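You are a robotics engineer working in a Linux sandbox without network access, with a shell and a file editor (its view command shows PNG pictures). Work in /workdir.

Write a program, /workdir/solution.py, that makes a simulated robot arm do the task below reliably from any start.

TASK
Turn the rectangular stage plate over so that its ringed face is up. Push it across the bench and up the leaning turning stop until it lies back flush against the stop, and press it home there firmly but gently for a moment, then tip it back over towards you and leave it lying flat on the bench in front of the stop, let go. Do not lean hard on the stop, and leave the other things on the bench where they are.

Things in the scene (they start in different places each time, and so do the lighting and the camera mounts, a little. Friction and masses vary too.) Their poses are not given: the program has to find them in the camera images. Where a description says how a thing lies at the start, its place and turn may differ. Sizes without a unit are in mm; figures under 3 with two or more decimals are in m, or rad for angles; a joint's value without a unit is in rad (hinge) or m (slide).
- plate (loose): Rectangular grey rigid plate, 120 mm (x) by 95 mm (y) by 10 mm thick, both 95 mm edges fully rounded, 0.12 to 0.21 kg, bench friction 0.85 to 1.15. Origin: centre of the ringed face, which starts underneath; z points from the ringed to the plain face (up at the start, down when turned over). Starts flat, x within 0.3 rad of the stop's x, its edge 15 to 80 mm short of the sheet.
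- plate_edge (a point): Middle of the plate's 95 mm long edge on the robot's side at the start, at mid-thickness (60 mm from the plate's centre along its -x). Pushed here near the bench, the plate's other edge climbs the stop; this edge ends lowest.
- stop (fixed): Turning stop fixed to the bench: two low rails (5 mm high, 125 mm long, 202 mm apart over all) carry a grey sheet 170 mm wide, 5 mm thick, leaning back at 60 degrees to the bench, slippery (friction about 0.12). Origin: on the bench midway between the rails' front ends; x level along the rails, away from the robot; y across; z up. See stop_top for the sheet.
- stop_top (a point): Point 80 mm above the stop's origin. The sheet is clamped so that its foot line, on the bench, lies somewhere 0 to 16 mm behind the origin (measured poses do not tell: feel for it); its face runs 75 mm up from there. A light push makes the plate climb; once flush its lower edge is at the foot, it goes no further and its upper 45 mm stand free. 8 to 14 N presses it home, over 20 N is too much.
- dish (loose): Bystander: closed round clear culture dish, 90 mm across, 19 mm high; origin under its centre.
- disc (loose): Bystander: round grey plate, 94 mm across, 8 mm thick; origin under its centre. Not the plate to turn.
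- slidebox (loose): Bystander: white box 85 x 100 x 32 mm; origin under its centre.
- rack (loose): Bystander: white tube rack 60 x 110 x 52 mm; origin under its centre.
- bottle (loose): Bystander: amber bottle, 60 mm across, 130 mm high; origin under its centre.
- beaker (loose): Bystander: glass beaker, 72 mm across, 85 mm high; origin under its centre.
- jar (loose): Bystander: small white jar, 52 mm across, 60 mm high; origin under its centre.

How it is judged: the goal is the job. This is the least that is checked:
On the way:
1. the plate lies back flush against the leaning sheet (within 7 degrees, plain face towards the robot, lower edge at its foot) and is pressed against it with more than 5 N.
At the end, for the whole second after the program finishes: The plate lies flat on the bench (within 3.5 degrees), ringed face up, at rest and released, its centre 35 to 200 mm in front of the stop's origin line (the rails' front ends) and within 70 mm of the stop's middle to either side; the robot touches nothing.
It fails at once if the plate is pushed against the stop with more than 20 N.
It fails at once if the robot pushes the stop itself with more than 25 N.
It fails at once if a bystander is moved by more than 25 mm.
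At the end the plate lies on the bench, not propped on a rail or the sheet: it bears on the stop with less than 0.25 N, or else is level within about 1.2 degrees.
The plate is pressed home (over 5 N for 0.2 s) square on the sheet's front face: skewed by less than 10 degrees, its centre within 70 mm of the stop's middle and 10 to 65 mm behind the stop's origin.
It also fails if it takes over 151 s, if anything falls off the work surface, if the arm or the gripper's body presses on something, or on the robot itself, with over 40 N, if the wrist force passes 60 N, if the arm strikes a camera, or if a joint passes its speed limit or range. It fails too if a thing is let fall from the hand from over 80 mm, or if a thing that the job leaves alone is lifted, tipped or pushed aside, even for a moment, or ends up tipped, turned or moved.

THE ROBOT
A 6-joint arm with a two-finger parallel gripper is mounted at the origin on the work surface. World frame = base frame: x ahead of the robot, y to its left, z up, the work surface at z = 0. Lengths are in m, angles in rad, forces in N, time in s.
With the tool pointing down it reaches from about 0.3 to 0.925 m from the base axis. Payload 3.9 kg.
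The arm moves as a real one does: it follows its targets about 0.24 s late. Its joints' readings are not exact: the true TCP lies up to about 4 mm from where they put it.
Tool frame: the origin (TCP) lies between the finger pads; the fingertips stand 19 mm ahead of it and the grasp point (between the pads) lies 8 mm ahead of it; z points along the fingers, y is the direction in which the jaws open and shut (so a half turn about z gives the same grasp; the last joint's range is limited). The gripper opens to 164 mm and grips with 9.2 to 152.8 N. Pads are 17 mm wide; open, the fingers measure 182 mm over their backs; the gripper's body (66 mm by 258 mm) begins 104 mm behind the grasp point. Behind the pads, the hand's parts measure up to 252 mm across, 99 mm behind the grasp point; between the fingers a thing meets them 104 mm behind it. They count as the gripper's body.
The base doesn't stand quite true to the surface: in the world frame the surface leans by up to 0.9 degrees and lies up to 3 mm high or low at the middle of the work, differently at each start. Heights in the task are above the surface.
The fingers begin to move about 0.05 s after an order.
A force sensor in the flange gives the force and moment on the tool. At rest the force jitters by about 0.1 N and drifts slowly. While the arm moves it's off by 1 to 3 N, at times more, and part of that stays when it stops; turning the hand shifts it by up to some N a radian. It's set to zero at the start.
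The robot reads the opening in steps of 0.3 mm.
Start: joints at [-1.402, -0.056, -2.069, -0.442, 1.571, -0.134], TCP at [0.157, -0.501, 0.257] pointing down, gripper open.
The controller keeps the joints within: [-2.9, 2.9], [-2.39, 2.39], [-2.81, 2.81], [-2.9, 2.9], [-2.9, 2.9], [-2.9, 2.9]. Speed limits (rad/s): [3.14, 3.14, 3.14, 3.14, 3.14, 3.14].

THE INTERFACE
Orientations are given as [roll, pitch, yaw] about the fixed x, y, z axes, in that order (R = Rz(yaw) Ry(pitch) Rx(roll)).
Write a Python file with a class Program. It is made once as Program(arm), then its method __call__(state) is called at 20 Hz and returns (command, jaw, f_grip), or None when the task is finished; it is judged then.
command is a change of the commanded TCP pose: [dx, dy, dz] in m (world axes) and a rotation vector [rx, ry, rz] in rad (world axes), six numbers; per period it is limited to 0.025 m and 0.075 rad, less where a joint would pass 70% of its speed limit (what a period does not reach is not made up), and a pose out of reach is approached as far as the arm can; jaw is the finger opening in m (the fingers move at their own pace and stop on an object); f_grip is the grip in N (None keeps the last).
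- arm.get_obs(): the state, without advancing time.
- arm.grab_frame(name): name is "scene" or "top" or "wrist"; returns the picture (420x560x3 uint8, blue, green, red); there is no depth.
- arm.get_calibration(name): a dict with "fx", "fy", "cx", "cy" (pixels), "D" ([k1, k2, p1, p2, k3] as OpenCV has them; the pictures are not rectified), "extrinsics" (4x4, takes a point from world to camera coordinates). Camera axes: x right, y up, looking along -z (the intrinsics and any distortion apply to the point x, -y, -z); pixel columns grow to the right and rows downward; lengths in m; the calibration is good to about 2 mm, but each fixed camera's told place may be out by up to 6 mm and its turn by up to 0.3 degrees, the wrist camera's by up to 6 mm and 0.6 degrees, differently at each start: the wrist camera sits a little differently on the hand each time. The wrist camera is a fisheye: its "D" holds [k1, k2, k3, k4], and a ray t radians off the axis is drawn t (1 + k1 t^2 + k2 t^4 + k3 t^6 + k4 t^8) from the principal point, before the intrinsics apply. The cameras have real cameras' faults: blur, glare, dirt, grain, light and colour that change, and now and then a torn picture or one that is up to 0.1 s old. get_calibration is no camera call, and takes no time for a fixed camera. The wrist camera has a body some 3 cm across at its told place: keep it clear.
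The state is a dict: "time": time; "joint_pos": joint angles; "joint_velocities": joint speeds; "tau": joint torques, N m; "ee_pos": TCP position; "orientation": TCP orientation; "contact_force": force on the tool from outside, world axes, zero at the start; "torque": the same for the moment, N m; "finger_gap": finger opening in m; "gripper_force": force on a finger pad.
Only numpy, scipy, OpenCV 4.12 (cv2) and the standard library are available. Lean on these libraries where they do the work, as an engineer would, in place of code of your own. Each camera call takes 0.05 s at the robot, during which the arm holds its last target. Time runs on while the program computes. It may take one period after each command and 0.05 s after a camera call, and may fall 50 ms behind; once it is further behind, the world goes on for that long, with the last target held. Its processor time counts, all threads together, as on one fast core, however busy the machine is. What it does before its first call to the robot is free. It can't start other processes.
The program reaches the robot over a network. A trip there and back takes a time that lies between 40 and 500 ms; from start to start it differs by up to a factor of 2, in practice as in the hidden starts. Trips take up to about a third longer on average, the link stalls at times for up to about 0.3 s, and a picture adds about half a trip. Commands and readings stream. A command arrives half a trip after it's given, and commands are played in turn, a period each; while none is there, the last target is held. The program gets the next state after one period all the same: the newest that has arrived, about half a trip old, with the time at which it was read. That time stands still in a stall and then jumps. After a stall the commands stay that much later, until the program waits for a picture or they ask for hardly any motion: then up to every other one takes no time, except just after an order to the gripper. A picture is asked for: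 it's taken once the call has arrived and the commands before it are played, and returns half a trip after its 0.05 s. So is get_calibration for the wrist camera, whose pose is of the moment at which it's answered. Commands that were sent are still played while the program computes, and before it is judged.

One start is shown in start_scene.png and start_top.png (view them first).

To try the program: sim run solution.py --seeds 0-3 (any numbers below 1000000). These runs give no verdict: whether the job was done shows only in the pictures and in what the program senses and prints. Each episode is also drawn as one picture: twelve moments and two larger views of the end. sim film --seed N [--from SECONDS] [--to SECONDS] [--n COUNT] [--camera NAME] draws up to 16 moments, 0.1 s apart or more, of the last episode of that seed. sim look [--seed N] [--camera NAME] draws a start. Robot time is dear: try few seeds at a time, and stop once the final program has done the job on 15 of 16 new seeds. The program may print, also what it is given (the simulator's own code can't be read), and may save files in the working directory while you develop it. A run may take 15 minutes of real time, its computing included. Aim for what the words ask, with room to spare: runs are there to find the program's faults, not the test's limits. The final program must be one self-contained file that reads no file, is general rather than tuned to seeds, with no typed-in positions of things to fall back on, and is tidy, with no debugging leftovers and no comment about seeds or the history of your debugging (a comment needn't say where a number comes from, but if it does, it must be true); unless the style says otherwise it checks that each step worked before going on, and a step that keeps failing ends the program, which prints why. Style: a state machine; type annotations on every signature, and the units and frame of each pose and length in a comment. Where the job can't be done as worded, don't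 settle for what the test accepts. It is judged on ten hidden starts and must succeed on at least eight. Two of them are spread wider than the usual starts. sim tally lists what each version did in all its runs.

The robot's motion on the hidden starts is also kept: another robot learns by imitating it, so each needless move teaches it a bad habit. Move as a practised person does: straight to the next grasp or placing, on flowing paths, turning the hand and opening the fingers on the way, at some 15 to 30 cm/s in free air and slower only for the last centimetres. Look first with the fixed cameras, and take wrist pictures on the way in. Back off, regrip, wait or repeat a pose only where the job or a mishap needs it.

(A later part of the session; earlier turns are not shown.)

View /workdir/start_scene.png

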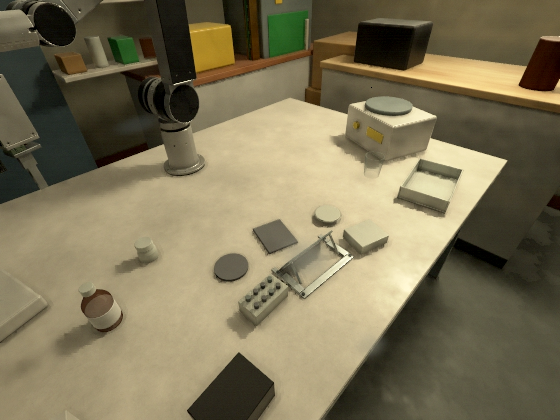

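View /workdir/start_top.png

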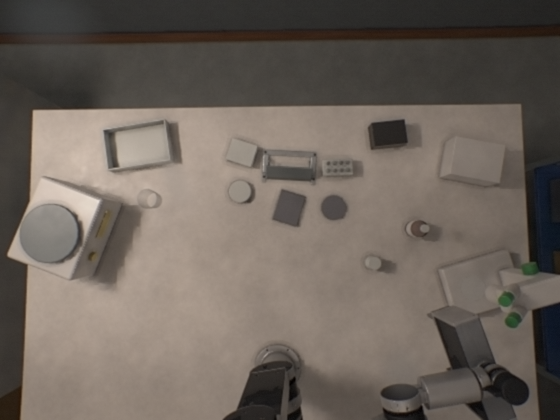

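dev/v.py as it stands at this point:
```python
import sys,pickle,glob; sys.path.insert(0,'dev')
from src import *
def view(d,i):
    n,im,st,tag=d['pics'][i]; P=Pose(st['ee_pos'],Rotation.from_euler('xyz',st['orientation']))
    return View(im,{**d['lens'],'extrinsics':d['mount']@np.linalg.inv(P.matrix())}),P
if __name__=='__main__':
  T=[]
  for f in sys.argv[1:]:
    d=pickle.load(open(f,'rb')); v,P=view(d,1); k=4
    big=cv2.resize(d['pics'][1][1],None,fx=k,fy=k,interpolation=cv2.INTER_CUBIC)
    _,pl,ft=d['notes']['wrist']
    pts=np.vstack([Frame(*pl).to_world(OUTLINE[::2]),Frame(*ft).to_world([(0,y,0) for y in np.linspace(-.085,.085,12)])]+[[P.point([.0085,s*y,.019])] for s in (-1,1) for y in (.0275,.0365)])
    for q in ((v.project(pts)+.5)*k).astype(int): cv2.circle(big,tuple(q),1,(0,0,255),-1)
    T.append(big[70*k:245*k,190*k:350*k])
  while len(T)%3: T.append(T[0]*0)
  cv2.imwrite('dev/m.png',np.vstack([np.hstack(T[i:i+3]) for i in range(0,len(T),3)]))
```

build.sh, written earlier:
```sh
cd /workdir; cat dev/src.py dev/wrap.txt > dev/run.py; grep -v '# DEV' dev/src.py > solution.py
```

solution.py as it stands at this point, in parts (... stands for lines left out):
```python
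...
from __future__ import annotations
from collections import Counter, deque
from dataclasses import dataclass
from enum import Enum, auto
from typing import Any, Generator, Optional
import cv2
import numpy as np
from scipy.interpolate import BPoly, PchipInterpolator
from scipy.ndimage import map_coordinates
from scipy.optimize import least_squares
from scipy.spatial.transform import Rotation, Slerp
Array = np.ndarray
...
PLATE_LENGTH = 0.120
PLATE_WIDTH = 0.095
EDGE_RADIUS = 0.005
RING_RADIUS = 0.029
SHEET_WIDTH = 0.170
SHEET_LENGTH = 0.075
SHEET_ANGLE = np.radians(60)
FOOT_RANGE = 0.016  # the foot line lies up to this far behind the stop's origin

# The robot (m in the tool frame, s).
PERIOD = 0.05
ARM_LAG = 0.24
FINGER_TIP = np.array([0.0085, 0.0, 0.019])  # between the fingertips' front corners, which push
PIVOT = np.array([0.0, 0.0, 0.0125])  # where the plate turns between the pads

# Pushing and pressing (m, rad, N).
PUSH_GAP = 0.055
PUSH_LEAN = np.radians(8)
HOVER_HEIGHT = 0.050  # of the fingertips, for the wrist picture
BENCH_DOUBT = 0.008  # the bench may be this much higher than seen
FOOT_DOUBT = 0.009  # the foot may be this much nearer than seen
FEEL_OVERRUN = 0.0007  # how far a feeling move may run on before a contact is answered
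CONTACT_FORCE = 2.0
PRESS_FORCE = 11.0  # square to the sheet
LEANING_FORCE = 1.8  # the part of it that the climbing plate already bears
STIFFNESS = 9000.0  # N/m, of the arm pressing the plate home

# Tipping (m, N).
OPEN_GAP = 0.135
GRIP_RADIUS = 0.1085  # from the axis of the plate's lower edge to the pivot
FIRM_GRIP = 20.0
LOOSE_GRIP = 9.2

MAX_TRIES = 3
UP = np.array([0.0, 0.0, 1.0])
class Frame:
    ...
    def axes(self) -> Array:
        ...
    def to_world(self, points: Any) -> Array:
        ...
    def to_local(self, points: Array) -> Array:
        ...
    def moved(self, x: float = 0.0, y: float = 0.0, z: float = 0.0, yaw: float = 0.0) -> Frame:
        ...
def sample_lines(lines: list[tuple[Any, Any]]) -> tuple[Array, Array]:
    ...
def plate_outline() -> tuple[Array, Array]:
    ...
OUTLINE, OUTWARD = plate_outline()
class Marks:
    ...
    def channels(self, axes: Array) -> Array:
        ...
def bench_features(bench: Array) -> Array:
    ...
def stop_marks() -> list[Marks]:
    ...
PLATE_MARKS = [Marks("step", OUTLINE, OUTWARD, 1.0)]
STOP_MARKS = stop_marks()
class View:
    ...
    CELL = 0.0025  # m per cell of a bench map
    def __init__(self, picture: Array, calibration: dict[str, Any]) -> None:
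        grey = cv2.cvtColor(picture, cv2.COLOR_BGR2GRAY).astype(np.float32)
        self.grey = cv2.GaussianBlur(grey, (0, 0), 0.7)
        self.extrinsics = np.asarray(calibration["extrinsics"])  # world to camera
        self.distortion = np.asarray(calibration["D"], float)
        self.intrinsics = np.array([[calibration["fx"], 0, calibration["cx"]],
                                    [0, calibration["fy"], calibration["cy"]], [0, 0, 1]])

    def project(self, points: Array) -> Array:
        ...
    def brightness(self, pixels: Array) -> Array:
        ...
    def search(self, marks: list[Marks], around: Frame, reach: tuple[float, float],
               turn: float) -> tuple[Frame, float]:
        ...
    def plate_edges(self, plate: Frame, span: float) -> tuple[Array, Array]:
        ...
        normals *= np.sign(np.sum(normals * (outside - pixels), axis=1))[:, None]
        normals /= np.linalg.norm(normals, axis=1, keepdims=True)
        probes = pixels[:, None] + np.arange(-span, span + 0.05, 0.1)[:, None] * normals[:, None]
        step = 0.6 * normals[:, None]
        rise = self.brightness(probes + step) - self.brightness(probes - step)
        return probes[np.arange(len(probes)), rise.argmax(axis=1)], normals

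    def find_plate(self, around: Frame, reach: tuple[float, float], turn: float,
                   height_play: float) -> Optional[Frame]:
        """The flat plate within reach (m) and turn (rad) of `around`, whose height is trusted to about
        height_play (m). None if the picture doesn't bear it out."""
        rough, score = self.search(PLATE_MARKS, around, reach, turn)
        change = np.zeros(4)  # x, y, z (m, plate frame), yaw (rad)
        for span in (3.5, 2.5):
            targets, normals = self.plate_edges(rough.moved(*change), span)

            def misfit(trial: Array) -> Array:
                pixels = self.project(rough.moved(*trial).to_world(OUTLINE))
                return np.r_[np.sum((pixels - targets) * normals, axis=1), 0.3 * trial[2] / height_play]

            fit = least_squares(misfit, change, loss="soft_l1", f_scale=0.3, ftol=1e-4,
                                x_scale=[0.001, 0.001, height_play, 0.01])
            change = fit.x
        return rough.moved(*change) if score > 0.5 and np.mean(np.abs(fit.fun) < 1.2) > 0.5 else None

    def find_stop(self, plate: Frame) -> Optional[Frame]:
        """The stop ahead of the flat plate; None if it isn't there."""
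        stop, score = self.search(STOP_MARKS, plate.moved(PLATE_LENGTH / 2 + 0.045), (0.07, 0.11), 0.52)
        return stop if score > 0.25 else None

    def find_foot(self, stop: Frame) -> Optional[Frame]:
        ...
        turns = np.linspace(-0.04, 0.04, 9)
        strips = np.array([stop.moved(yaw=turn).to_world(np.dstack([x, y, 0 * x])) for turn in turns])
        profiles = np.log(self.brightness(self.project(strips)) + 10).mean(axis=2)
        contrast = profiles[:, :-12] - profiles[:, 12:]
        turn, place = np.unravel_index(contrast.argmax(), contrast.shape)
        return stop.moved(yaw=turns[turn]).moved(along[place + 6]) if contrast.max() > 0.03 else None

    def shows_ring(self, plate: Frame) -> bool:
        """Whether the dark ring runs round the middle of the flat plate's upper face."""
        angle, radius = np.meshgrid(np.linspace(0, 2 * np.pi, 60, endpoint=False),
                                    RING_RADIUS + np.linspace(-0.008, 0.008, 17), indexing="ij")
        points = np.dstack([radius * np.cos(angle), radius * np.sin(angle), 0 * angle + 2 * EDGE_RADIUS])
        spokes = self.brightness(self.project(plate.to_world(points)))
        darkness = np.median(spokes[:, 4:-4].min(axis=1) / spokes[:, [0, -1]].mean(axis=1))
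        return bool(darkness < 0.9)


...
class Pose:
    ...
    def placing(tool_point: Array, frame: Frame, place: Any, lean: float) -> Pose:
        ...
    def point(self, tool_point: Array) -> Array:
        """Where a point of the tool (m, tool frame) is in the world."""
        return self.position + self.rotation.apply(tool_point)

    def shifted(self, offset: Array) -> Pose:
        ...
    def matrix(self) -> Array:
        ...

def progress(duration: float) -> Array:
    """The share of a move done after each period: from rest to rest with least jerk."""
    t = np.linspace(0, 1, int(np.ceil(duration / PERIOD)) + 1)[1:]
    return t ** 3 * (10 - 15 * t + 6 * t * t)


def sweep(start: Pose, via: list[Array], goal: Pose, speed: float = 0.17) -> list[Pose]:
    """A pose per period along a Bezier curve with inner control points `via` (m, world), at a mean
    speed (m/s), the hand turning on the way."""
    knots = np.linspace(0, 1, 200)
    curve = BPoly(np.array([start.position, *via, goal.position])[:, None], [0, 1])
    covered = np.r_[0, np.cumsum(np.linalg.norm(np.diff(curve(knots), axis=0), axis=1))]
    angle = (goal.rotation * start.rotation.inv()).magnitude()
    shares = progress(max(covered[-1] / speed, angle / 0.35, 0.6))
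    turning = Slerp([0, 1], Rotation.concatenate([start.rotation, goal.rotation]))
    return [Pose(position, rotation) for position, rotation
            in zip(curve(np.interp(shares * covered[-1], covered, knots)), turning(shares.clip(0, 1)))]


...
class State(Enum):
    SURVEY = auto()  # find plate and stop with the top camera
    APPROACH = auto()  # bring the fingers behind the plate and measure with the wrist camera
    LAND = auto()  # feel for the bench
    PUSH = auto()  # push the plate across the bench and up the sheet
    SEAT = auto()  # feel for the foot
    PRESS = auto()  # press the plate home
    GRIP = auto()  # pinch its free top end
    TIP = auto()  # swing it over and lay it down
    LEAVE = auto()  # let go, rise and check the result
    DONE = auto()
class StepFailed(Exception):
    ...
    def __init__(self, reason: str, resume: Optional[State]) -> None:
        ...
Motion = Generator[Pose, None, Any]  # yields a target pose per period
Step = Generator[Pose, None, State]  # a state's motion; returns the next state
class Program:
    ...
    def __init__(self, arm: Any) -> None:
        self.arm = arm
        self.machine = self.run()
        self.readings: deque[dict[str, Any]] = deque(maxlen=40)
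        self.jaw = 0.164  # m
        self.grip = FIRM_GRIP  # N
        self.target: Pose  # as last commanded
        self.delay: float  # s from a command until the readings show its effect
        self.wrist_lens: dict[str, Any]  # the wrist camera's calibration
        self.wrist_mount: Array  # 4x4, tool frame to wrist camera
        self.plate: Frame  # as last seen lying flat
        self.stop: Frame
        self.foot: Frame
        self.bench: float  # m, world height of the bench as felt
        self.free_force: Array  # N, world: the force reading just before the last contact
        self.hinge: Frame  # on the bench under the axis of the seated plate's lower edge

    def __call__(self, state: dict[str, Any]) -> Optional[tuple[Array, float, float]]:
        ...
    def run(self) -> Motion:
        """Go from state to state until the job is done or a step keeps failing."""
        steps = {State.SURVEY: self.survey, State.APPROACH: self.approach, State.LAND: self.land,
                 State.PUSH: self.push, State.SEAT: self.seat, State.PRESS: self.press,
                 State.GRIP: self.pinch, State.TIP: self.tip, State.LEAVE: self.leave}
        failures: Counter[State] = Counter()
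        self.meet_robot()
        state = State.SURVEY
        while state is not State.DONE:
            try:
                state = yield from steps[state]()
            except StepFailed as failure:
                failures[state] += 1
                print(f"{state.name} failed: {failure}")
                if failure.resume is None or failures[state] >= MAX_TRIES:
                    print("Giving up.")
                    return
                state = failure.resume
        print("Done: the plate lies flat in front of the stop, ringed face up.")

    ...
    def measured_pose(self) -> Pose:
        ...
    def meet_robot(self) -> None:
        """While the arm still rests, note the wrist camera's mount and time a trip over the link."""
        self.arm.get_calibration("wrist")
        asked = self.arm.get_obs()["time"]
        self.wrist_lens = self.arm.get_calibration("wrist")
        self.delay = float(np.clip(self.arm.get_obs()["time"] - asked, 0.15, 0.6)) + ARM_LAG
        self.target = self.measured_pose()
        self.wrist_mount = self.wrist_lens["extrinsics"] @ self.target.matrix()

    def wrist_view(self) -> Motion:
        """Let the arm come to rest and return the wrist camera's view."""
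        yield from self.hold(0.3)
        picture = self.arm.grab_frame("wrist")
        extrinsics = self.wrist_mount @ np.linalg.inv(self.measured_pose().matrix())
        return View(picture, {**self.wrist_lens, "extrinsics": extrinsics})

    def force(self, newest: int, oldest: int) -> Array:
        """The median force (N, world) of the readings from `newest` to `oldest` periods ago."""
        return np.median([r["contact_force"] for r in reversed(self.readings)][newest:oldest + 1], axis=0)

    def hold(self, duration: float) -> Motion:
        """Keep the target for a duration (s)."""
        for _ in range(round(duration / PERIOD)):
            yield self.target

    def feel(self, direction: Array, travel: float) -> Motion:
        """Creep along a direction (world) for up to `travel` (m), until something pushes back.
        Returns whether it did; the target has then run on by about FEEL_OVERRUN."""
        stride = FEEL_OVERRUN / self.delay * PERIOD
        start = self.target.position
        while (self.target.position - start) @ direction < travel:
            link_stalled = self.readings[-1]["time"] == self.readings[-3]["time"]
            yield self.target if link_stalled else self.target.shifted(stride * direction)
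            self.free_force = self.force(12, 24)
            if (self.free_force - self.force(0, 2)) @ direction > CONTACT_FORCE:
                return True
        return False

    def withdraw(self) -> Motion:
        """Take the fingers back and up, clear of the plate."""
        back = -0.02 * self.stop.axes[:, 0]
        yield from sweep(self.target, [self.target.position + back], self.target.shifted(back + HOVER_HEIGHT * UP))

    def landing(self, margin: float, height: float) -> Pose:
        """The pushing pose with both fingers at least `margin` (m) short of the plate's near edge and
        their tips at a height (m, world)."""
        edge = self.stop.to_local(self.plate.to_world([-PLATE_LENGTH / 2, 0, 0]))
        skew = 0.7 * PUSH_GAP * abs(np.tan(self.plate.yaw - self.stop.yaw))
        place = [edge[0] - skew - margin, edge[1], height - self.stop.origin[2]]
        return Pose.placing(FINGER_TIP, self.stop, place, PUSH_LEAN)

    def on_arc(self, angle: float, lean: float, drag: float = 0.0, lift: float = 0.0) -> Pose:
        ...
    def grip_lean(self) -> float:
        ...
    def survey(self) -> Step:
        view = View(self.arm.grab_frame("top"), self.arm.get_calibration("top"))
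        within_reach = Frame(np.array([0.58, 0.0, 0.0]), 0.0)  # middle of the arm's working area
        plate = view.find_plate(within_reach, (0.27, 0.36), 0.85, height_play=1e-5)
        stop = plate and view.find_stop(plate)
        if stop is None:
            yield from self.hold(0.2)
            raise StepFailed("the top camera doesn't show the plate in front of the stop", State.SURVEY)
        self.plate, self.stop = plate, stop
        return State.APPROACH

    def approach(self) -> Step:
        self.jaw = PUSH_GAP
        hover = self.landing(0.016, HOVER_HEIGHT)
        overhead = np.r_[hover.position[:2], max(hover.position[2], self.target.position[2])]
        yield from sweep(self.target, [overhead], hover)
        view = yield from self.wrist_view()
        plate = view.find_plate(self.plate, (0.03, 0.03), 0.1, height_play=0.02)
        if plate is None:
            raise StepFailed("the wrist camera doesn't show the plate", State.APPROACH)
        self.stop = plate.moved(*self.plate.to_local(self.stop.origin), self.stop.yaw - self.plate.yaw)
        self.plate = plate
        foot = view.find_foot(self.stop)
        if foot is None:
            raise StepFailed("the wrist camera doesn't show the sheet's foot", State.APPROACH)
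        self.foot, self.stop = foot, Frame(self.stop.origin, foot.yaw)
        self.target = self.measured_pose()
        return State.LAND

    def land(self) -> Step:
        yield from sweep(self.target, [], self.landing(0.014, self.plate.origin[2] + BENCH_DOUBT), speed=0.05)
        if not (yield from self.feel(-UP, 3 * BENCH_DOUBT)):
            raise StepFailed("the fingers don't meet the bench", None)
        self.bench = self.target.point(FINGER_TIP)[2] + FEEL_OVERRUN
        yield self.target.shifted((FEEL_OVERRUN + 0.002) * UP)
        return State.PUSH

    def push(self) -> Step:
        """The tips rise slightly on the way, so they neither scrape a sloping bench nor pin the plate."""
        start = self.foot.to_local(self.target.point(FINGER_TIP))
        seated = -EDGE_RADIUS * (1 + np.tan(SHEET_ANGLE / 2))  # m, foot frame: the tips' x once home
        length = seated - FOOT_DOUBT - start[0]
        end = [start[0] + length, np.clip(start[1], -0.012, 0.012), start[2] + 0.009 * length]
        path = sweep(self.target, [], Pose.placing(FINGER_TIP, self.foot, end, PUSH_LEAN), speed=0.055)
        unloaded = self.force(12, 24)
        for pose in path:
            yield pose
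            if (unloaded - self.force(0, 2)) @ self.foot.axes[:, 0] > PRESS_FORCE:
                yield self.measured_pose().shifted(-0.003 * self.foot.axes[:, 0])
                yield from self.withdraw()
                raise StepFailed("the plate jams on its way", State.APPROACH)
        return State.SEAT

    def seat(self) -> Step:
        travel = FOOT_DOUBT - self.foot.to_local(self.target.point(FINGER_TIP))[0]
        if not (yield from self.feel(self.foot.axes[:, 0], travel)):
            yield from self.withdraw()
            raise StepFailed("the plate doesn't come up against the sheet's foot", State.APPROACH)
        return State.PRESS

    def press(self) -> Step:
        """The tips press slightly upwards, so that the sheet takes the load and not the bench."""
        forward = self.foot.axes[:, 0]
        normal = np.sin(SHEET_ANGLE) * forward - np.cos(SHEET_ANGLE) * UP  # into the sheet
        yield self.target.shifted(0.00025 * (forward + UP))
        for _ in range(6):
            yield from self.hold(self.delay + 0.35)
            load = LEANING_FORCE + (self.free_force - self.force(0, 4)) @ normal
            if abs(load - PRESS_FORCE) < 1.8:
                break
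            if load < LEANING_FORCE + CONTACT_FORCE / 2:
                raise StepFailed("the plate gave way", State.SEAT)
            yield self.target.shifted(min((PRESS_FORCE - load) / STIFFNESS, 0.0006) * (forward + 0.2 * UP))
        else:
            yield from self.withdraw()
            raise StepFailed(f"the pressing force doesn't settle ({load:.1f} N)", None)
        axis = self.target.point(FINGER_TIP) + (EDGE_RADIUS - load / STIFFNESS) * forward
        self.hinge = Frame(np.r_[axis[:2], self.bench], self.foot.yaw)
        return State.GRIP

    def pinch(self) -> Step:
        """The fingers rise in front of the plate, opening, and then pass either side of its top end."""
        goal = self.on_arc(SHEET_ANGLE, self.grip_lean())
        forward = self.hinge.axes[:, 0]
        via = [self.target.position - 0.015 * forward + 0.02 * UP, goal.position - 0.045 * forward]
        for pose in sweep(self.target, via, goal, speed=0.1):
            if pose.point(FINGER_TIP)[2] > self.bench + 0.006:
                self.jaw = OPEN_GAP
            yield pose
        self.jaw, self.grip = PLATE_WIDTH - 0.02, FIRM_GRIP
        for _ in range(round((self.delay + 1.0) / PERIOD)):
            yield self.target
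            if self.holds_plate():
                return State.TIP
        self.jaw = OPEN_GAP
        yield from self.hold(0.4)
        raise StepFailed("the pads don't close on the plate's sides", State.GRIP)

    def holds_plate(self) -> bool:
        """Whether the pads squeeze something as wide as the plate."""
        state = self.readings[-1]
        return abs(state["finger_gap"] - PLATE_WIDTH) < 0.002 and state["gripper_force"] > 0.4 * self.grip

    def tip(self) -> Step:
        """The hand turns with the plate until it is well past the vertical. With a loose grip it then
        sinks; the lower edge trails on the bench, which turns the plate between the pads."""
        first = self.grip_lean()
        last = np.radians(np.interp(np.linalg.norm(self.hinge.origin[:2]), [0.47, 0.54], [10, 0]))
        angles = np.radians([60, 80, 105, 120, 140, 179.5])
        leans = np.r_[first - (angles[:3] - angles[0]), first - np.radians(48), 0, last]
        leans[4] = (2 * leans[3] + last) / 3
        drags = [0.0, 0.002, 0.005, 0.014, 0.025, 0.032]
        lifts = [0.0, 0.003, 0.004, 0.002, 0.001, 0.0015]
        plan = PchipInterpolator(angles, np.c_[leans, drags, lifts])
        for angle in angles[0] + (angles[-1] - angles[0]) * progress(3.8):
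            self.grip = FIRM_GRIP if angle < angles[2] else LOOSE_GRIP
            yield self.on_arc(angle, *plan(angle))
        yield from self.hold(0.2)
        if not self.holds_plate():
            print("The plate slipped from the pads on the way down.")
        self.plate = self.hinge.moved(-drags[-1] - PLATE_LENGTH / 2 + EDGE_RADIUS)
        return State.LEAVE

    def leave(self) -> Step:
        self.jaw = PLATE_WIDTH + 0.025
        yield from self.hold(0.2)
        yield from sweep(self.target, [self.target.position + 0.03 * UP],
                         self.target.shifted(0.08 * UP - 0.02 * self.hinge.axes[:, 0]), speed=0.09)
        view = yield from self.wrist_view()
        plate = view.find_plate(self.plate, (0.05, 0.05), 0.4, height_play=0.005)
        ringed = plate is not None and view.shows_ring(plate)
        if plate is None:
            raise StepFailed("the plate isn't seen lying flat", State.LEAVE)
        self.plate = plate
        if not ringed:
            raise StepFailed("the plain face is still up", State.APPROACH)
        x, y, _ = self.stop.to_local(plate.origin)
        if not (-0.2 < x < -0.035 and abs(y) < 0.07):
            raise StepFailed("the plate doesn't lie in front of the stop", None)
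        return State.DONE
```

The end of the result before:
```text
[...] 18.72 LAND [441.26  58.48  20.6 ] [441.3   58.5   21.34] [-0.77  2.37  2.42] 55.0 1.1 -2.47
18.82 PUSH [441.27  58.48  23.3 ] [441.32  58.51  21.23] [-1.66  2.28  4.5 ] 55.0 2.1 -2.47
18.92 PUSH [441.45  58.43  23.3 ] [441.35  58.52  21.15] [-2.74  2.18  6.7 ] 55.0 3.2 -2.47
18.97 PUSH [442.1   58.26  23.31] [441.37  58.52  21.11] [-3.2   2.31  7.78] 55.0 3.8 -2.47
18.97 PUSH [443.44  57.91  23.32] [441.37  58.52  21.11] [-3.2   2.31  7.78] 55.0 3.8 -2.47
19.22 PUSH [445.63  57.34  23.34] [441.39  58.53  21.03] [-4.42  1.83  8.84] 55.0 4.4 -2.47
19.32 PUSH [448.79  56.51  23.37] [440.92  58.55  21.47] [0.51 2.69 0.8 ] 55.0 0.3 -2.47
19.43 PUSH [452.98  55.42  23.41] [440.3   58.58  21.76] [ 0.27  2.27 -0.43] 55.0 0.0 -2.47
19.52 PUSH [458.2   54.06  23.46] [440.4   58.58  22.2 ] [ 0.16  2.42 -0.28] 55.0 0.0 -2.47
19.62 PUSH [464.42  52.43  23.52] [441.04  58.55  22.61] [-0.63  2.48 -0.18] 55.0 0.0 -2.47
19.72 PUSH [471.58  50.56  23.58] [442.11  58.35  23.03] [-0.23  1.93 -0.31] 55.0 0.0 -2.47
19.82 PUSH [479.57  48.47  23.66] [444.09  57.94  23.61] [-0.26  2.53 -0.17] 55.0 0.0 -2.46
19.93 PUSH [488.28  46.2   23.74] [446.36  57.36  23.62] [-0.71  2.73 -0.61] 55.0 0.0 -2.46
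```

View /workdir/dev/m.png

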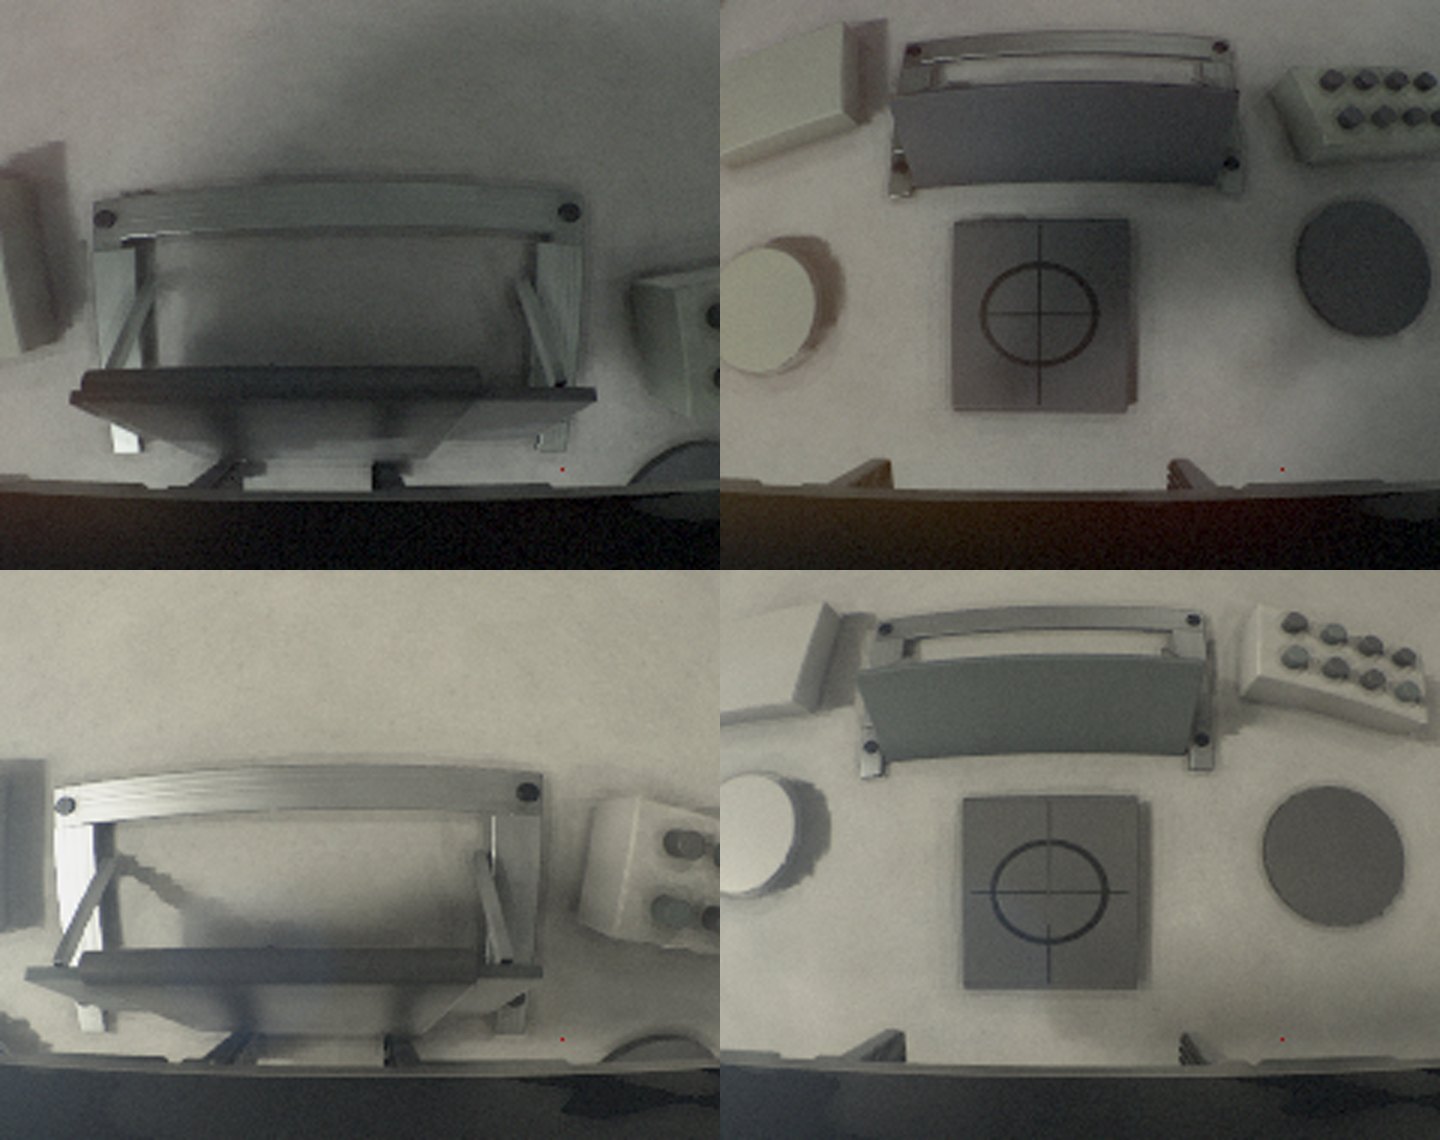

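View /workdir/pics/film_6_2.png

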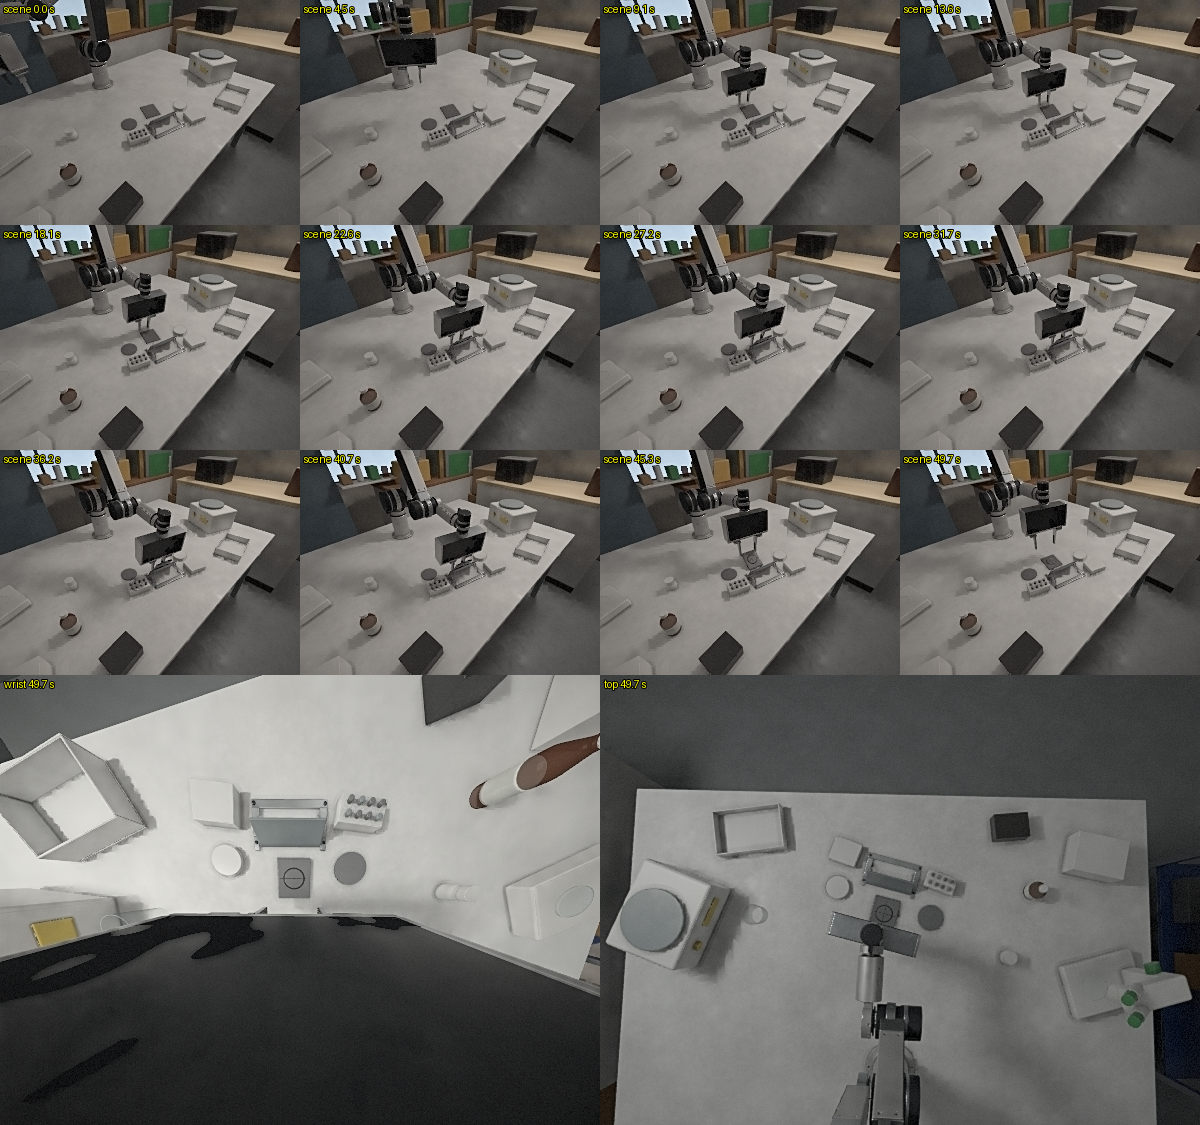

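```bash
cd /workdir; python3 - <<'E'
s=open('dev/src.py').read()
def rep(a,b):
    global s
    assert s.count(a)==1,(s.count(a),a); s=s.replace(a,b)
def span(a,b,new):
    global s
    i=s.index(a); j=s.index(b,i); s=s[:i]+new+s[j:]
span('# Pushing and pressing','# Tipping','''# Pushing and pressing (m, rad, N).
PUSH_GAP = 0.055
PUSH_LEAN = np.radians(8)
HOVER_HEIGHT = 0.045  # of the fingertips, for the wrist picture
BENCH_DOUBT = 0.0075  # the bench may be felt this far from z = 0
FOOT_DOUBT = 0.003  # the foot may be this much nearer than seen ...
FOOT_DOUBT_UNCHECKED = 0.009  # ... or this much, if the camera couldn't be checked on the fingertips
FEEL_OVERRUN = 0.0009  # how far a feeling move may run on before a contact is answered
PRESS_FORCE = 11.0  # square to the sheet
PRESS_TOLERANCE = 2.2
LEANING_FORCE = 1.6  # what the sheet bears before the press begins
STIFFNESS = 11000.0  # N/m, of the arm pressing the plate home

''')
rep("PIVOT = np","SEEN_TIP = np.array([0.0057, 0.0, 0.019])  # the same corners as the wrist camera sees them\nPIVOT = np")
span('    def find_plate(','    def find_stop(','''    def find_plate(self, around: Frame, reach: tuple[float, float], turn: float) -> Optional[Frame]:
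        """The flat plate within reach (m) and turn (rad) of `around`; None if it isn't there."""
        plate, score = self.search(PLATE_MARKS, around, reach, turn)
        targets, normals = self.plate_edges(plate, 2.5)

        def misfit(change: Array) -> Array:
            pixels = self.project(plate.moved(change[0], change[1], 0, change[2]).to_world(OUTLINE))
            return np.sum((pixels - targets) * normals, axis=1)

        x, y, yaw = least_squares(misfit, np.zeros(3), loss="soft_l1", ftol=1e-4, x_scale=[0.001, 0.001, 0.01]).x
        self.dbg += [round(score, 2)]  # DEV
        return plate.moved(x, y, 0, yaw) if score > 0.5 else None

''')
rep('''    def shows_ring(''','''    def align_on_fingertips(self, tool: Pose) -> bool:
        """Shift the wrist camera so that the dark fingertips, PUSH_GAP apart, are seen where they are.
        Returns whether they were seen."""
        fronts = [[(0, side * (PUSH_GAP / 2 + y), 0), (1, 0, 0)] for side in (-1, 1) for y in (0.0015, 0.003, 0.0045)]
        insides = [[(-x, side * PUSH_GAP / 2, 0), (0, -side, 0)] for side in (-1, 1) for x in (0.002, 0.004, 0.006)]
        points, outward = np.array(fronts + insides).transpose(1, 0, 2)  # m, tool frame, from SEEN_TIP
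        shifts = np.mgrid[-16:17, -18:19, 0:1].reshape(3, -1).T * 0.0005
        beside, upon = (self.brightness(self.project(
            tool.point(SEEN_TIP + shifts[:, None] + points + step * outward))) for step in (0.0015, -0.0015))
        contrast = np.log((beside + 10) / (upon + 10)).reshape(len(shifts), 2, -1).mean(axis=2)
        best = (contrast.sum(axis=1) + contrast.min(axis=1)).argmax()
        self.dbg += [shifts[best] * 1e3, contrast[best]]  # DEV
        if contrast[best].min() < 0.08:
            return False
        self.extrinsics[:3, 3] += self.extrinsics[:3, :3] @ tool.rotation.apply(shifts[best])
        return True

    def shows_ring(''')
rep('np.asarray(calibration["extrinsics"])','np.array(calibration["extrinsics"])')
rep('''        """Where a point of the tool (m, tool frame) is in the world."""
        return self.position + self.rotation.apply(tool_point)''','''        """Where points of the tool (m, tool frame) are in the world."""
        return self.position + tool_point @ self.rotation.as_matrix().T''')
rep('''        self.foot: Frame
''','''        self.foot: Optional[Frame] = None
        self.foot_doubt: float  # m
        self.eye: Array  # m, world: where the foot was seen from
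''')
rep('''        self.meet_robot()
        state = State.SURVEY''','''        state = State.SURVEY''')
rep('''        self.arm.get_calibration("wrist")
        asked''','''        asked''')
rep('''        plate = view.find_plate(within_reach, (0.27, 0.36), 0.85, height_play=1e-5)
''','''        self.meet_robot()
        plate = view.find_plate(within_reach, (0.27, 0.36), 0.85)
''')
span('    def feel(','    def withdraw','''    def feel(self, direction: Array, travel: float) -> Motion:
        """Creep along a direction (world) for up to `travel` (m), until the pads or the wrist feel
        something push back. Returns whether they did; the target has then run on by about FEEL_OVERRUN."""
        stride = FEEL_OVERRUN / self.delay * PERIOD
        start = self.target.position
        while (self.target.position - start) @ direction < travel:
            link_stalled = self.readings[-1]["time"] == self.readings[-2]["time"]
            yield self.target if link_stalled else self.target.shifted(stride * direction)
            self.free_force = self.sensed("contact_force", 8, 20)
            on_wrist = (self.free_force - self.sensed("contact_force", 0, 2)) @ direction
            on_pads = self.sensed("gripper_force", 0, 1) - self.sensed("gripper_force", 8, 20)
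            if on_pads > 0.4 or on_wrist > 3.5:
                return True
        return False

''')
span('    def force(','    def hold(','''    def sensed(self, key: str, newest: int, oldest: int) -> Any:
        """The median of a reading over the states from `newest` to `oldest` periods ago."""
        return np.median([state[key] for state in reversed(self.readings)][newest:oldest + 1], axis=0)

''')
span('    def approach(','    def pinch(','''    def approach(self) -> Step:
        self.jaw = PUSH_GAP
        hover = self.landing(0.016, HOVER_HEIGHT)
        overhead = np.r_[hover.position[:2], max(hover.position[2], self.target.position[2])]
        yield from sweep(self.target, [overhead], hover, speed=0.19)
        view = yield from self.wrist_view()
        aligned = view.align_on_fingertips(self.measured_pose())
        first_look = self.foot is None
        plate = view.find_plate(self.plate, *(((0.03, 0.03), 0.1) if first_look else ((0.08, 0.06), 0.6)))
        if plate is None:
            raise StepFailed("the wrist camera doesn't show the plate", State.APPROACH)
        if first_look:  # carry the stop over from the top camera's view to the wrist camera's
            self.stop = plate.moved(*self.plate.to_local(self.stop.origin), self.stop.yaw - self.plate.yaw)
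        self.plate = plate
        foot = view.find_foot(self.stop)
        self.note('wrist', view.dbg, plate, foot)  # DEV
        if foot is None:
            raise StepFailed("the wrist camera doesn't show the sheet's foot", State.APPROACH)
        self.foot, self.stop = foot, Frame(self.stop.origin, foot.yaw)
        self.foot_doubt = FOOT_DOUBT if aligned else FOOT_DOUBT_UNCHECKED
        self.eye = np.linalg.inv(view.extrinsics)[:3, 3]
        self.target = self.measured_pose()
        return State.LAND

    def land(self) -> Step:
        yield from sweep(self.target, [], self.landing(0.014, BENCH_DOUBT), speed=0.05)
        if not (yield from self.feel(-UP, 3 * BENCH_DOUBT)):
            yield from self.withdraw()
            raise StepFailed("the fingers don't meet the bench", None)
        self.bench = self.target.point(FINGER_TIP)[2] + FEEL_OVERRUN
        self.note('bench', self.bench)  # DEV
        sight = self.foot.origin - self.eye
        self.foot = Frame(self.eye + sight * (self.bench - self.eye[2]) / sight[2], self.foot.yaw)
        yield self.target.shifted((FEEL_OVERRUN + 0.002) * UP)
        return State.PUSH

    def push(self) -> Step:
        """The tips rise slightly on the way, so they neither scrape a sloping bench nor pin the plate."""
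        forward = self.foot.axes[:, 0]
        start = self.foot.to_local(self.target.point(FINGER_TIP))
        length = SEATED - self.foot_doubt - start[0]
        end = [start[0] + length, np.clip(start[1], -0.012, 0.012), start[2] + 0.009 * length]
        path = sweep(self.target, [], Pose.placing(FINGER_TIP, self.foot, end, PUSH_LEAN), speed=0.055)
        relief = 0.0  # m, extra height if the tips do scrape
        for count, pose in enumerate(path):
            yield pose.shifted(relief * UP)
            if count * PERIOD < self.delay + 0.3:  # the readings still show the last contact
                continue
            load = self.sensed("contact_force", 0, 2) - self.free_force
            if load[2] > 4.0:
                relief = min(relief + 0.0001, 0.002)
            if -load @ forward > PRESS_FORCE:
                yield self.target.shifted(-forward * min(
                    (self.target.position - self.measured_pose().position) @ forward + 0.003, 0.025))
                raise StepFailed("the plate jams on its way", State.PUSH)
        self.note('relief', relief)  # DEV
        return State.SEAT

    def seat(self) -> Step:
        travel = SEATED + 0.015 - self.foot.to_local(self.target.point(FINGER_TIP))[0]
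        if not (yield from self.feel(self.foot.axes[:, 0], travel)):
            yield from self.withdraw()
            raise StepFailed("the plate doesn't come up against the sheet's foot", State.APPROACH)
        self.hinge = Frame(self.target.point(FINGER_TIP) * [1, 1, 0] + self.bench * UP,
                           self.foot.yaw).moved(EDGE_RADIUS - FEEL_OVERRUN)
        self.note('seat', self.foot.to_local(self.hinge.origin) + [.0029, 0, 0])  # DEV
        return State.PRESS

    def press(self) -> Step:
        """The tips take the plate's lower edge a hair up the sheet. Pinned to the bench, it would pass
        the force to the bench's friction and not to the sheet."""
        forward = self.foot.axes[:, 0]
        into_sheet = np.sin(SHEET_ANGLE) * forward - np.cos(SHEET_ANGLE) * UP
        up_sheet = np.cos(SHEET_ANGLE) * forward + np.sin(SHEET_ANGLE) * UP
        nudge = 0.001 * up_sheet
        for _ in range(5):
            for _ in range(4):
                yield self.target.shifted(nudge / 4)
            yield from self.hold(self.delay + 0.25)
            applied = self.free_force - self.sensed("contact_force", 0, 4)
            load = LEANING_FORCE + applied @ into_sheet
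            pinned = applied @ up_sheet < -0.5
            self.note('press', load, applied @ up_sheet, applied @ forward, applied[2], self.sensed("gripper_force", 0, 4))  # DEV
            if load < LEANING_FORCE + 1.0:
                raise StepFailed("the plate gave way", State.SEAT)
            if abs(load - PRESS_FORCE) < PRESS_TOLERANCE and not pinned:
                self.note('hinge', self.hinge)  # DEV
                return State.GRIP
            nudge = np.clip((PRESS_FORCE - load) / STIFFNESS, -0.0006, 0.0006) * (forward if load < PRESS_FORCE else -2 * UP)
            nudge += 0.0005 * up_sheet * pinned
        yield from self.withdraw()
        raise StepFailed(f"the pressing force doesn't settle ({load:.1f} N)", None)

''')
rep('''FOOT_RANGE = ''','''SEATED = -EDGE_RADIUS * (1 + np.tan(SHEET_ANGLE / 2))  # foot frame: x of the plate's rear when flush
FOOT_RANGE = ''')
span('        first = self.grip_lean()','        if not self.holds_plate():','''        first = self.grip_lean()
        least = first - np.radians(48)
        last = np.radians(np.interp(np.linalg.norm(self.hinge.origin[:2]), [0.47, 0.54], [10, 0]))
        clear = 0.0015 + FINGER_TIP[0] * np.sin(last)  # m, keeps the tips off the bench at the end
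        # Share of the swing; plate angle, hand lean (rad); drag, lift of the lower edge (m).
        keys = np.array([(0.00, np.radians(60), first, 0.0, 0.0),
                         (0.22, np.radians(80), first - np.radians(20), 0.002, 0.003),
                         (0.50, np.radians(105), first - np.radians(44), 0.005, 0.004),
                         (0.62, np.radians(120), least, 0.014, 0.002),
                         (0.76, np.radians(140), (2 * least + last) / 3, 0.025, 0.001),
                         (1.00, np.radians(179.5), last, 0.032, clear)])
        for angle, lean, drag, lift in PchipInterpolator(keys[:, 0], keys[:, 1:])(progress(4.2)):
            self.grip = FIRM_GRIP if angle < np.pi / 2 else LOOSE_GRIP
            yield self.on_arc(angle, lean, drag, lift)
        yield from self.hold(0.15)
''')
rep('self.hinge.moved(-drags[-1] -','self.hinge.moved(-drag -')
rep('''        yield from self.hold(0.2)
        yield from sweep(self.target, [self.target.position + 0.03''','''        yield from sweep(self.target, [self.target.position + 0.03''')
rep('0.4, height_play=0.005)','0.4)')
rep('angle / 0.35','angle / 0.3')
open('dev/src.py','w').write(s)
E
cat > dev/ik.py <<'E'
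import sys; sys.path.insert(0,'dev')
from src import *
np.set_printoptions(precision=2,suppress=True,linewidth=200)
h,a2,a3,a4,t,off=0.2735,0.423,0.3556,0.2226,0.2863,0.0702
def ik(P):
    zt=P.rotation.as_matrix()[:,2]; W=P.position-t*zt; rr=np.hypot(*W[:2]); q1=np.arctan2(W[1],W[0])-np.arcsin(off/rr); r=np.sqrt(rr**2-off**2)
    lean=np.arctan2(-zt@[np.cos(q1),np.sin(q1),0],-zt[2]); A=np.pi/2+lean
    x=r-a4*np.sin(A); z=W[2]-h-a4*np.cos(A); c=(x*x+z*z-a2*a2-a3*a3)/(2*a2*a3); q3=-np.arccos(c)
    q2=np.arctan2(x,z)-np.arctan2(a3*np.sin(-q3),a2+a3*np.cos(q3)); return np.array([q1,q2,q3,A-q2+q3])
def drive(p,g):
    Q=[]
    for P in g:
        p.target=P; Q.append(ik(P))
    Q=np.array(Q); return 'T%.1f v%.2f q3[%.2f %.2f] q4 %.2f|'%(len(Q)/20,np.abs(np.diff(Q,axis=0)).max()*20/3.14,Q[:,2].min(),Q[:,2].max(),Q[:,3].min())
for x,y,yaw in [(.49,0,0),(.52,0,0),(.52,.1,-.3),(.55,0,0),(.62,0,0),(.68,0,.3),(.72,.1,0),(.75,.2,-.3),(.78,.2,.3)]:
    p=Program(None); p.note=lambda *a:0; p.delay=.6; p.bench=0; p.foot=p.stop=Frame(np.array([x,y,0]),yaw); p.hinge=p.foot.moved(-.003); p.plate=p.foot.moved(-.125,0,0,.2)
    p.holds_plate=lambda:True; p.target=Pose(np.array([.157,-.501,.257]),Rotation.from_euler('xyz',[np.pi,0,-1.268])); hv=p.landing(.016,.045)
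    o=[drive(p,sweep(p.target,[np.r_[hv.position[:2],.257]],hv,.19)+sweep(hv,[],p.landing(.014,0),.05))]
    p.target=Pose.placing(FINGER_TIP,p.foot,[SEATED,0,.004],PUSH_LEAN)
    print(x,y,yaw,*o,drive(p,p.pinch()),drive(p,p.tip()))
E
python3 dev/ik.py; python3 - <<'E'
import sys,pickle,glob; sys.path.insert(0,'dev')
from v import *
for f in sorted(glob.glob('dev/runs/*.pkl')):
    d=pickle.load(open(f,'rb')); v,P=view(d,1); print(v.align_on_fingertips(P),v.dbg)
E
```

```text
0.49 0 0 T5.2 v0.31 q3[-2.92 -2.07] q4 -1.41| T2.1 v0.39 q3[-2.37 -1.32] q4 -1.04| T4.3 v0.39 q3[-2.75 -1.32] q4 -1.28|
0.52 0 0 T5.2 v0.24 q3[-2.84 -2.07] q4 -1.34| T2.1 v0.39 q3[-2.29 -1.23] q4 -1.00| T4.3 v0.41 q3[-2.74 -1.23] q4 -1.44|
0.52 0.1 -0.3 T4.9 v0.37 q3[-2.76 -2.07] q4 -1.31| T2.0 v0.39 q3[-2.27 -1.31] q4 -1.00| T4.3 v0.39 q3[-2.68 -1.31] q4 -1.45|
0.55 0 0 T5.2 v0.23 q3[-2.76 -2.07] q4 -1.28| T1.9 v0.41 q3[-2.20 -1.17] q4 -0.95| T4.3 v0.43 q3[-2.71 -1.17] q4 -1.54|
0.62 0 0 T5.2 v0.23 q3[-2.56 -2.07] q4 -1.16| T1.6 v0.45 q3[-1.99 -1.01] q4 -0.84| T4.3 v0.46 q3[-2.54 -1.01] q4 -1.47|
0.68 0 0.3 T6.2 v0.17 q3[-2.36 -2.07] q4 -1.08| T1.4 v0.47 q3[-1.81 -0.91] q4 -0.75| T4.3 v0.45 q3[-2.38 -0.91] q4 -1.50|
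0.72 0.1 0 T5.2 v0.27 q3[-2.31 -2.07] q4 -0.99| T1.4 v0.46 q3[-1.64 -0.72] q4 -0.65| T4.3 v0.49 q3[-2.30 -0.72] q4 -1.65|
0.75 0.2 -0.3 T5.8 v0.30 q3[-2.33 -2.02] q4 -0.91| T1.4 v0.38 q3[-1.48 -0.72] q4 -0.58| T4.3 v0.43 q3[-2.09 -0.72] q4 -1.53|
0.78 0.2 0.3 T6.2 v0.23 q3[-2.27 -2.00] q4 -0.87| T1.3 v0.51 q3[-1.34 -0.38] q4 -0.49| T4.3 v0.50 q3[-2.14 -0.38] q4 -1.74|
True [array([-2.,  2.,  0.]), array([0.32314909, 0.54321724], dtype=float32)]
True [array([ 1. , -0.5,  0. ]), array([0.41036585, 0.5654734 ], dtype=float32)]
True [array([-1., -4.,  0.]), array([0.41586077, 0.62461305], dtype=float32)]
```

```bash
cd /workdir; python3 - <<'E'
s=open('dev/src.py').read()
def rep(a,b):
    global s
    assert s.count(a)==1,(s.count(a),a); s=s.replace(a,b)
rep("goal: Pose, speed: float = 0.17)","goal: Pose, speed: float = 0.17, rate: float = 0.33)")
rep("speed (m/s), the hand turning on the way.","speed (m/s), the hand turning on the way at a mean rate of at most `rate` (rad/s).")
rep("angle / 0.3,","angle / rate,")
rep("hover, speed=0.19)","hover, rate=0.45)")
rep('''        their tips at a height (m, world)."""''','''        their tips at a height (m, world). Close to the base the hand leans more, to spare the elbow."""''')
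rep('''        return Pose.placing(FINGER_TIP, self.stop, place, PUSH_LEAN)''','''        lean = np.interp(np.linalg.norm(self.stop.to_world(place)[:2]), [0.26, 0.34], [np.radians(20), PUSH_LEAN])
        return Pose.placing(FINGER_TIP, self.stop, place, lean)''')
open('dev/src.py','w').write(s)
E
python3 dev/ik.py | head -4; sh dev/build.sh; mkdir dev/old; mv dev/runs/* dev/old; sim run dev/run.py --seeds 3-6
```

```text
0.49 0 0 T4.9 v0.25 q3[-2.75 -2.07] q4 -0.98| T2.0 v0.42 q3[-2.37 -1.32] q4 -1.04| T4.3 v0.39 q3[-2.75 -1.32] q4 -1.28|
0.52 0 0 T4.8 v0.25 q3[-2.76 -2.07] q4 -1.14| T1.9 v0.44 q3[-2.29 -1.23] q4 -1.00| T4.3 v0.41 q3[-2.74 -1.23] q4 -1.44|
0.52 0.1 -0.3 T4.9 v0.37 q3[-2.76 -2.07] q4 -1.31| T1.9 v0.43 q3[-2.27 -1.31] q4 -1.00| T4.3 v0.39 q3[-2.68 -1.31] q4 -1.45|
0.55 0 0 T4.8 v0.25 q3[-2.76 -2.07] q4 -1.28| T1.8 v0.44 q3[-2.20 -1.17] q4 -0.95| T4.3 v0.43 q3[-2.71 -1.17] q4 -1.54|
seed 3: ran (31.73 s, 0.57 s of it while the program computed)
  peaks (forces smoothed over 0.04 s; joint_speed as a share of its limit): {'wrist_N': 19.55, 'joint_speed': 0.46}
  printed:
    0.9 delay 0.6649999999999999
    1.4 top [0.81, 0.6] (array([ 0.5194, -0.0412,  0.    ]), 0.162) (array([ 0.62  , -0.0348, -0.    ]), 0.046)
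    6.1 wrist [array([1., 0., 0.]), array([0.415 , 0.5705], dtype=float32), 0.8, 0.56, 5.5, np.float64(-0.01)] (array([ 0.5195, -0.0387,  0.    ]), 0.161) (array([ 0.6256, -0.0322, -0.    ]), 0.036)
    15.5 bench -0.0033067669172932666
    18.8 relief 0.0002
    19.8 seat [-0.0025 -0.0107 -0.    ]
    20.9 press 12.104227237708761 0.2694532580457206 9.231654264003089 -5.018760252254304 5.417426339200233
    20.9 hinge (array([ 0.6217, -0.0426, -0.0033]), 0.036)
    30.2 end [0.73, 0.58] [-0.0875 -0.014  -0.0033] 0.011862555737589556
    Done: the plate lies flat in front of the stop, ringed face up.
    /workdir/dev/runs/1799220926579.pkl
seed 4: ran (33.42 s, 0.57 s of it while the program computed)
  peaks (forces smoothed over 0.04 s; joint_speed as a share of its limit): {'wrist_N': 14.08, 'joint_speed': 0.46}
  printed:
    1.0 delay 0.7316999999999999
    1.5 top [0.85, 0.75] (array([ 0.5804, -0.033 ,  0.    ]), -0.063) (array([ 0.6791, -0.0708,  0.    ]), -0.255)
    6.6 wrist [array([4., 1., 0.]), array([0.413 , 0.5874], dtype=float32), 0.9, 0.27, 8.8, np.float64(0.0)] (array([ 0.583 , -0.0312,  0.    ]), -0.069) (array([ 0.6898, -0.0719,  0.    ]), -0.261)
    9.8 bench 0.005447970479704833
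    13.2 relief 0.0
    21.3 seat [ 0.0061  0.0006 -0.    ]
    22.5 press 9.975056403905048 1.4972038938515029 8.00161355083507 -2.8909115952321445 4.632015153765678
    22.5 hinge (array([ 0.6908, -0.072 ,  0.0054]), -0.261)
    31.8 end [0.9, 0.64] [-0.0729 -0.0005  0.0054] -0.0033537546569987198
    Done: the plate lies flat in front of the stop, ringed face up.
    /workdir/dev/runs/1799220927177.pkl
seed 5: ran (32.32 s, 0.58 s of it while the program computed)
  peaks (forces smoothed over 0.04 s; joint_speed as a share of its limit): {'wrist_N': 12.47, 'joint_speed': 0.46}
  printed:
    0.9 delay 0.6733
    1.4 top [0.84, 0.72] (array([0.5792, 0.0316, 0.    ]), -0.356) (array([0.6837, 0.0228, 0.    ]), -0.144)
    6.8 wrist [array([7. , 2.5, 0. ]), array([0.5243, 0.7208], dtype=float32), 0.89, 0.4, 0.5, np.float64(0.01)] (array([0.5788, 0.0329, 0.    ]), -0.369) (array([0.6837, 0.0227, 0.    ]), -0.147)
    12.4 bench 0.0019170057923659797
    15.7 relief 0.0
    20.5 seat [0.0026 0.008  0.    ]
    21.6 press 8.800471273735194 1.155217054138095 6.81339956934382 -2.5997883210989845 4.056162911179513
    21.6 hinge (array([0.6838, 0.0307, 0.0019]), -0.147)
    30.7 end [0.9, 0.58] [-0.0804  0.005   0.0019] -0.004951562747938287
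    Done: the plate lies flat in front of the stop, ringed face up.
    /workdir/dev/runs/1799220927108.pkl
seed 6: ran (25.58 s, 0.59 s of it while the program computed)
  peaks (forces smoothed over 0.04 s; joint_speed as a share of its limit): {'wrist_N': 14.9, 'joint_speed': 0.46}
  printed:
    0.7 delay 0.5900000000000001
    1.3 top [0.84, 0.73] (array([ 0.5966, -0.1371,  0.    ]), 0.013) (array([ 0.6945, -0.1492, -0.    ]), -0.084)
    5.7 wrist [array([-0.5,  2. ,  0. ]), array([0.4308, 0.5548], dtype=float32), 0.76, 0.32, 14.8, np.float64(0.01)] (array([ 0.601 , -0.1336,  0.    ]), 0.005) (array([ 0.7135, -0.1476, -0.    ]), -0.082)
    9.1 bench 0.004357627118644047
    12.4 relief 0.0
    14.2 seat [-0.0012 -0.     -0.    ]
    15.2 press 10.06650624998303 1.4259803288999522 8.045199658235003 -2.998317934867268 4.576716050505638
    15.2 hinge (array([ 0.7076, -0.1475,  0.0044]), -0.082)
    24.1 end [0.84, 0.74] [-0.0754 -0.0028  0.0044] -0.005195052360518412
    Done: the plate lies flat in front of the stop, ringed face up.
    /workdir/dev/runs/1799220926484.pkl
seed 3 drawn, picture: /workdir/pics/film_10_3.png
seed 4 drawn, picture: /workdir/pics/film_10_4.png
seed 5 drawn, picture: /workdir/pics/film_10_5.png
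seed 6 drawn, picture: /workdir/pics/film_10_6.png
4 run
```

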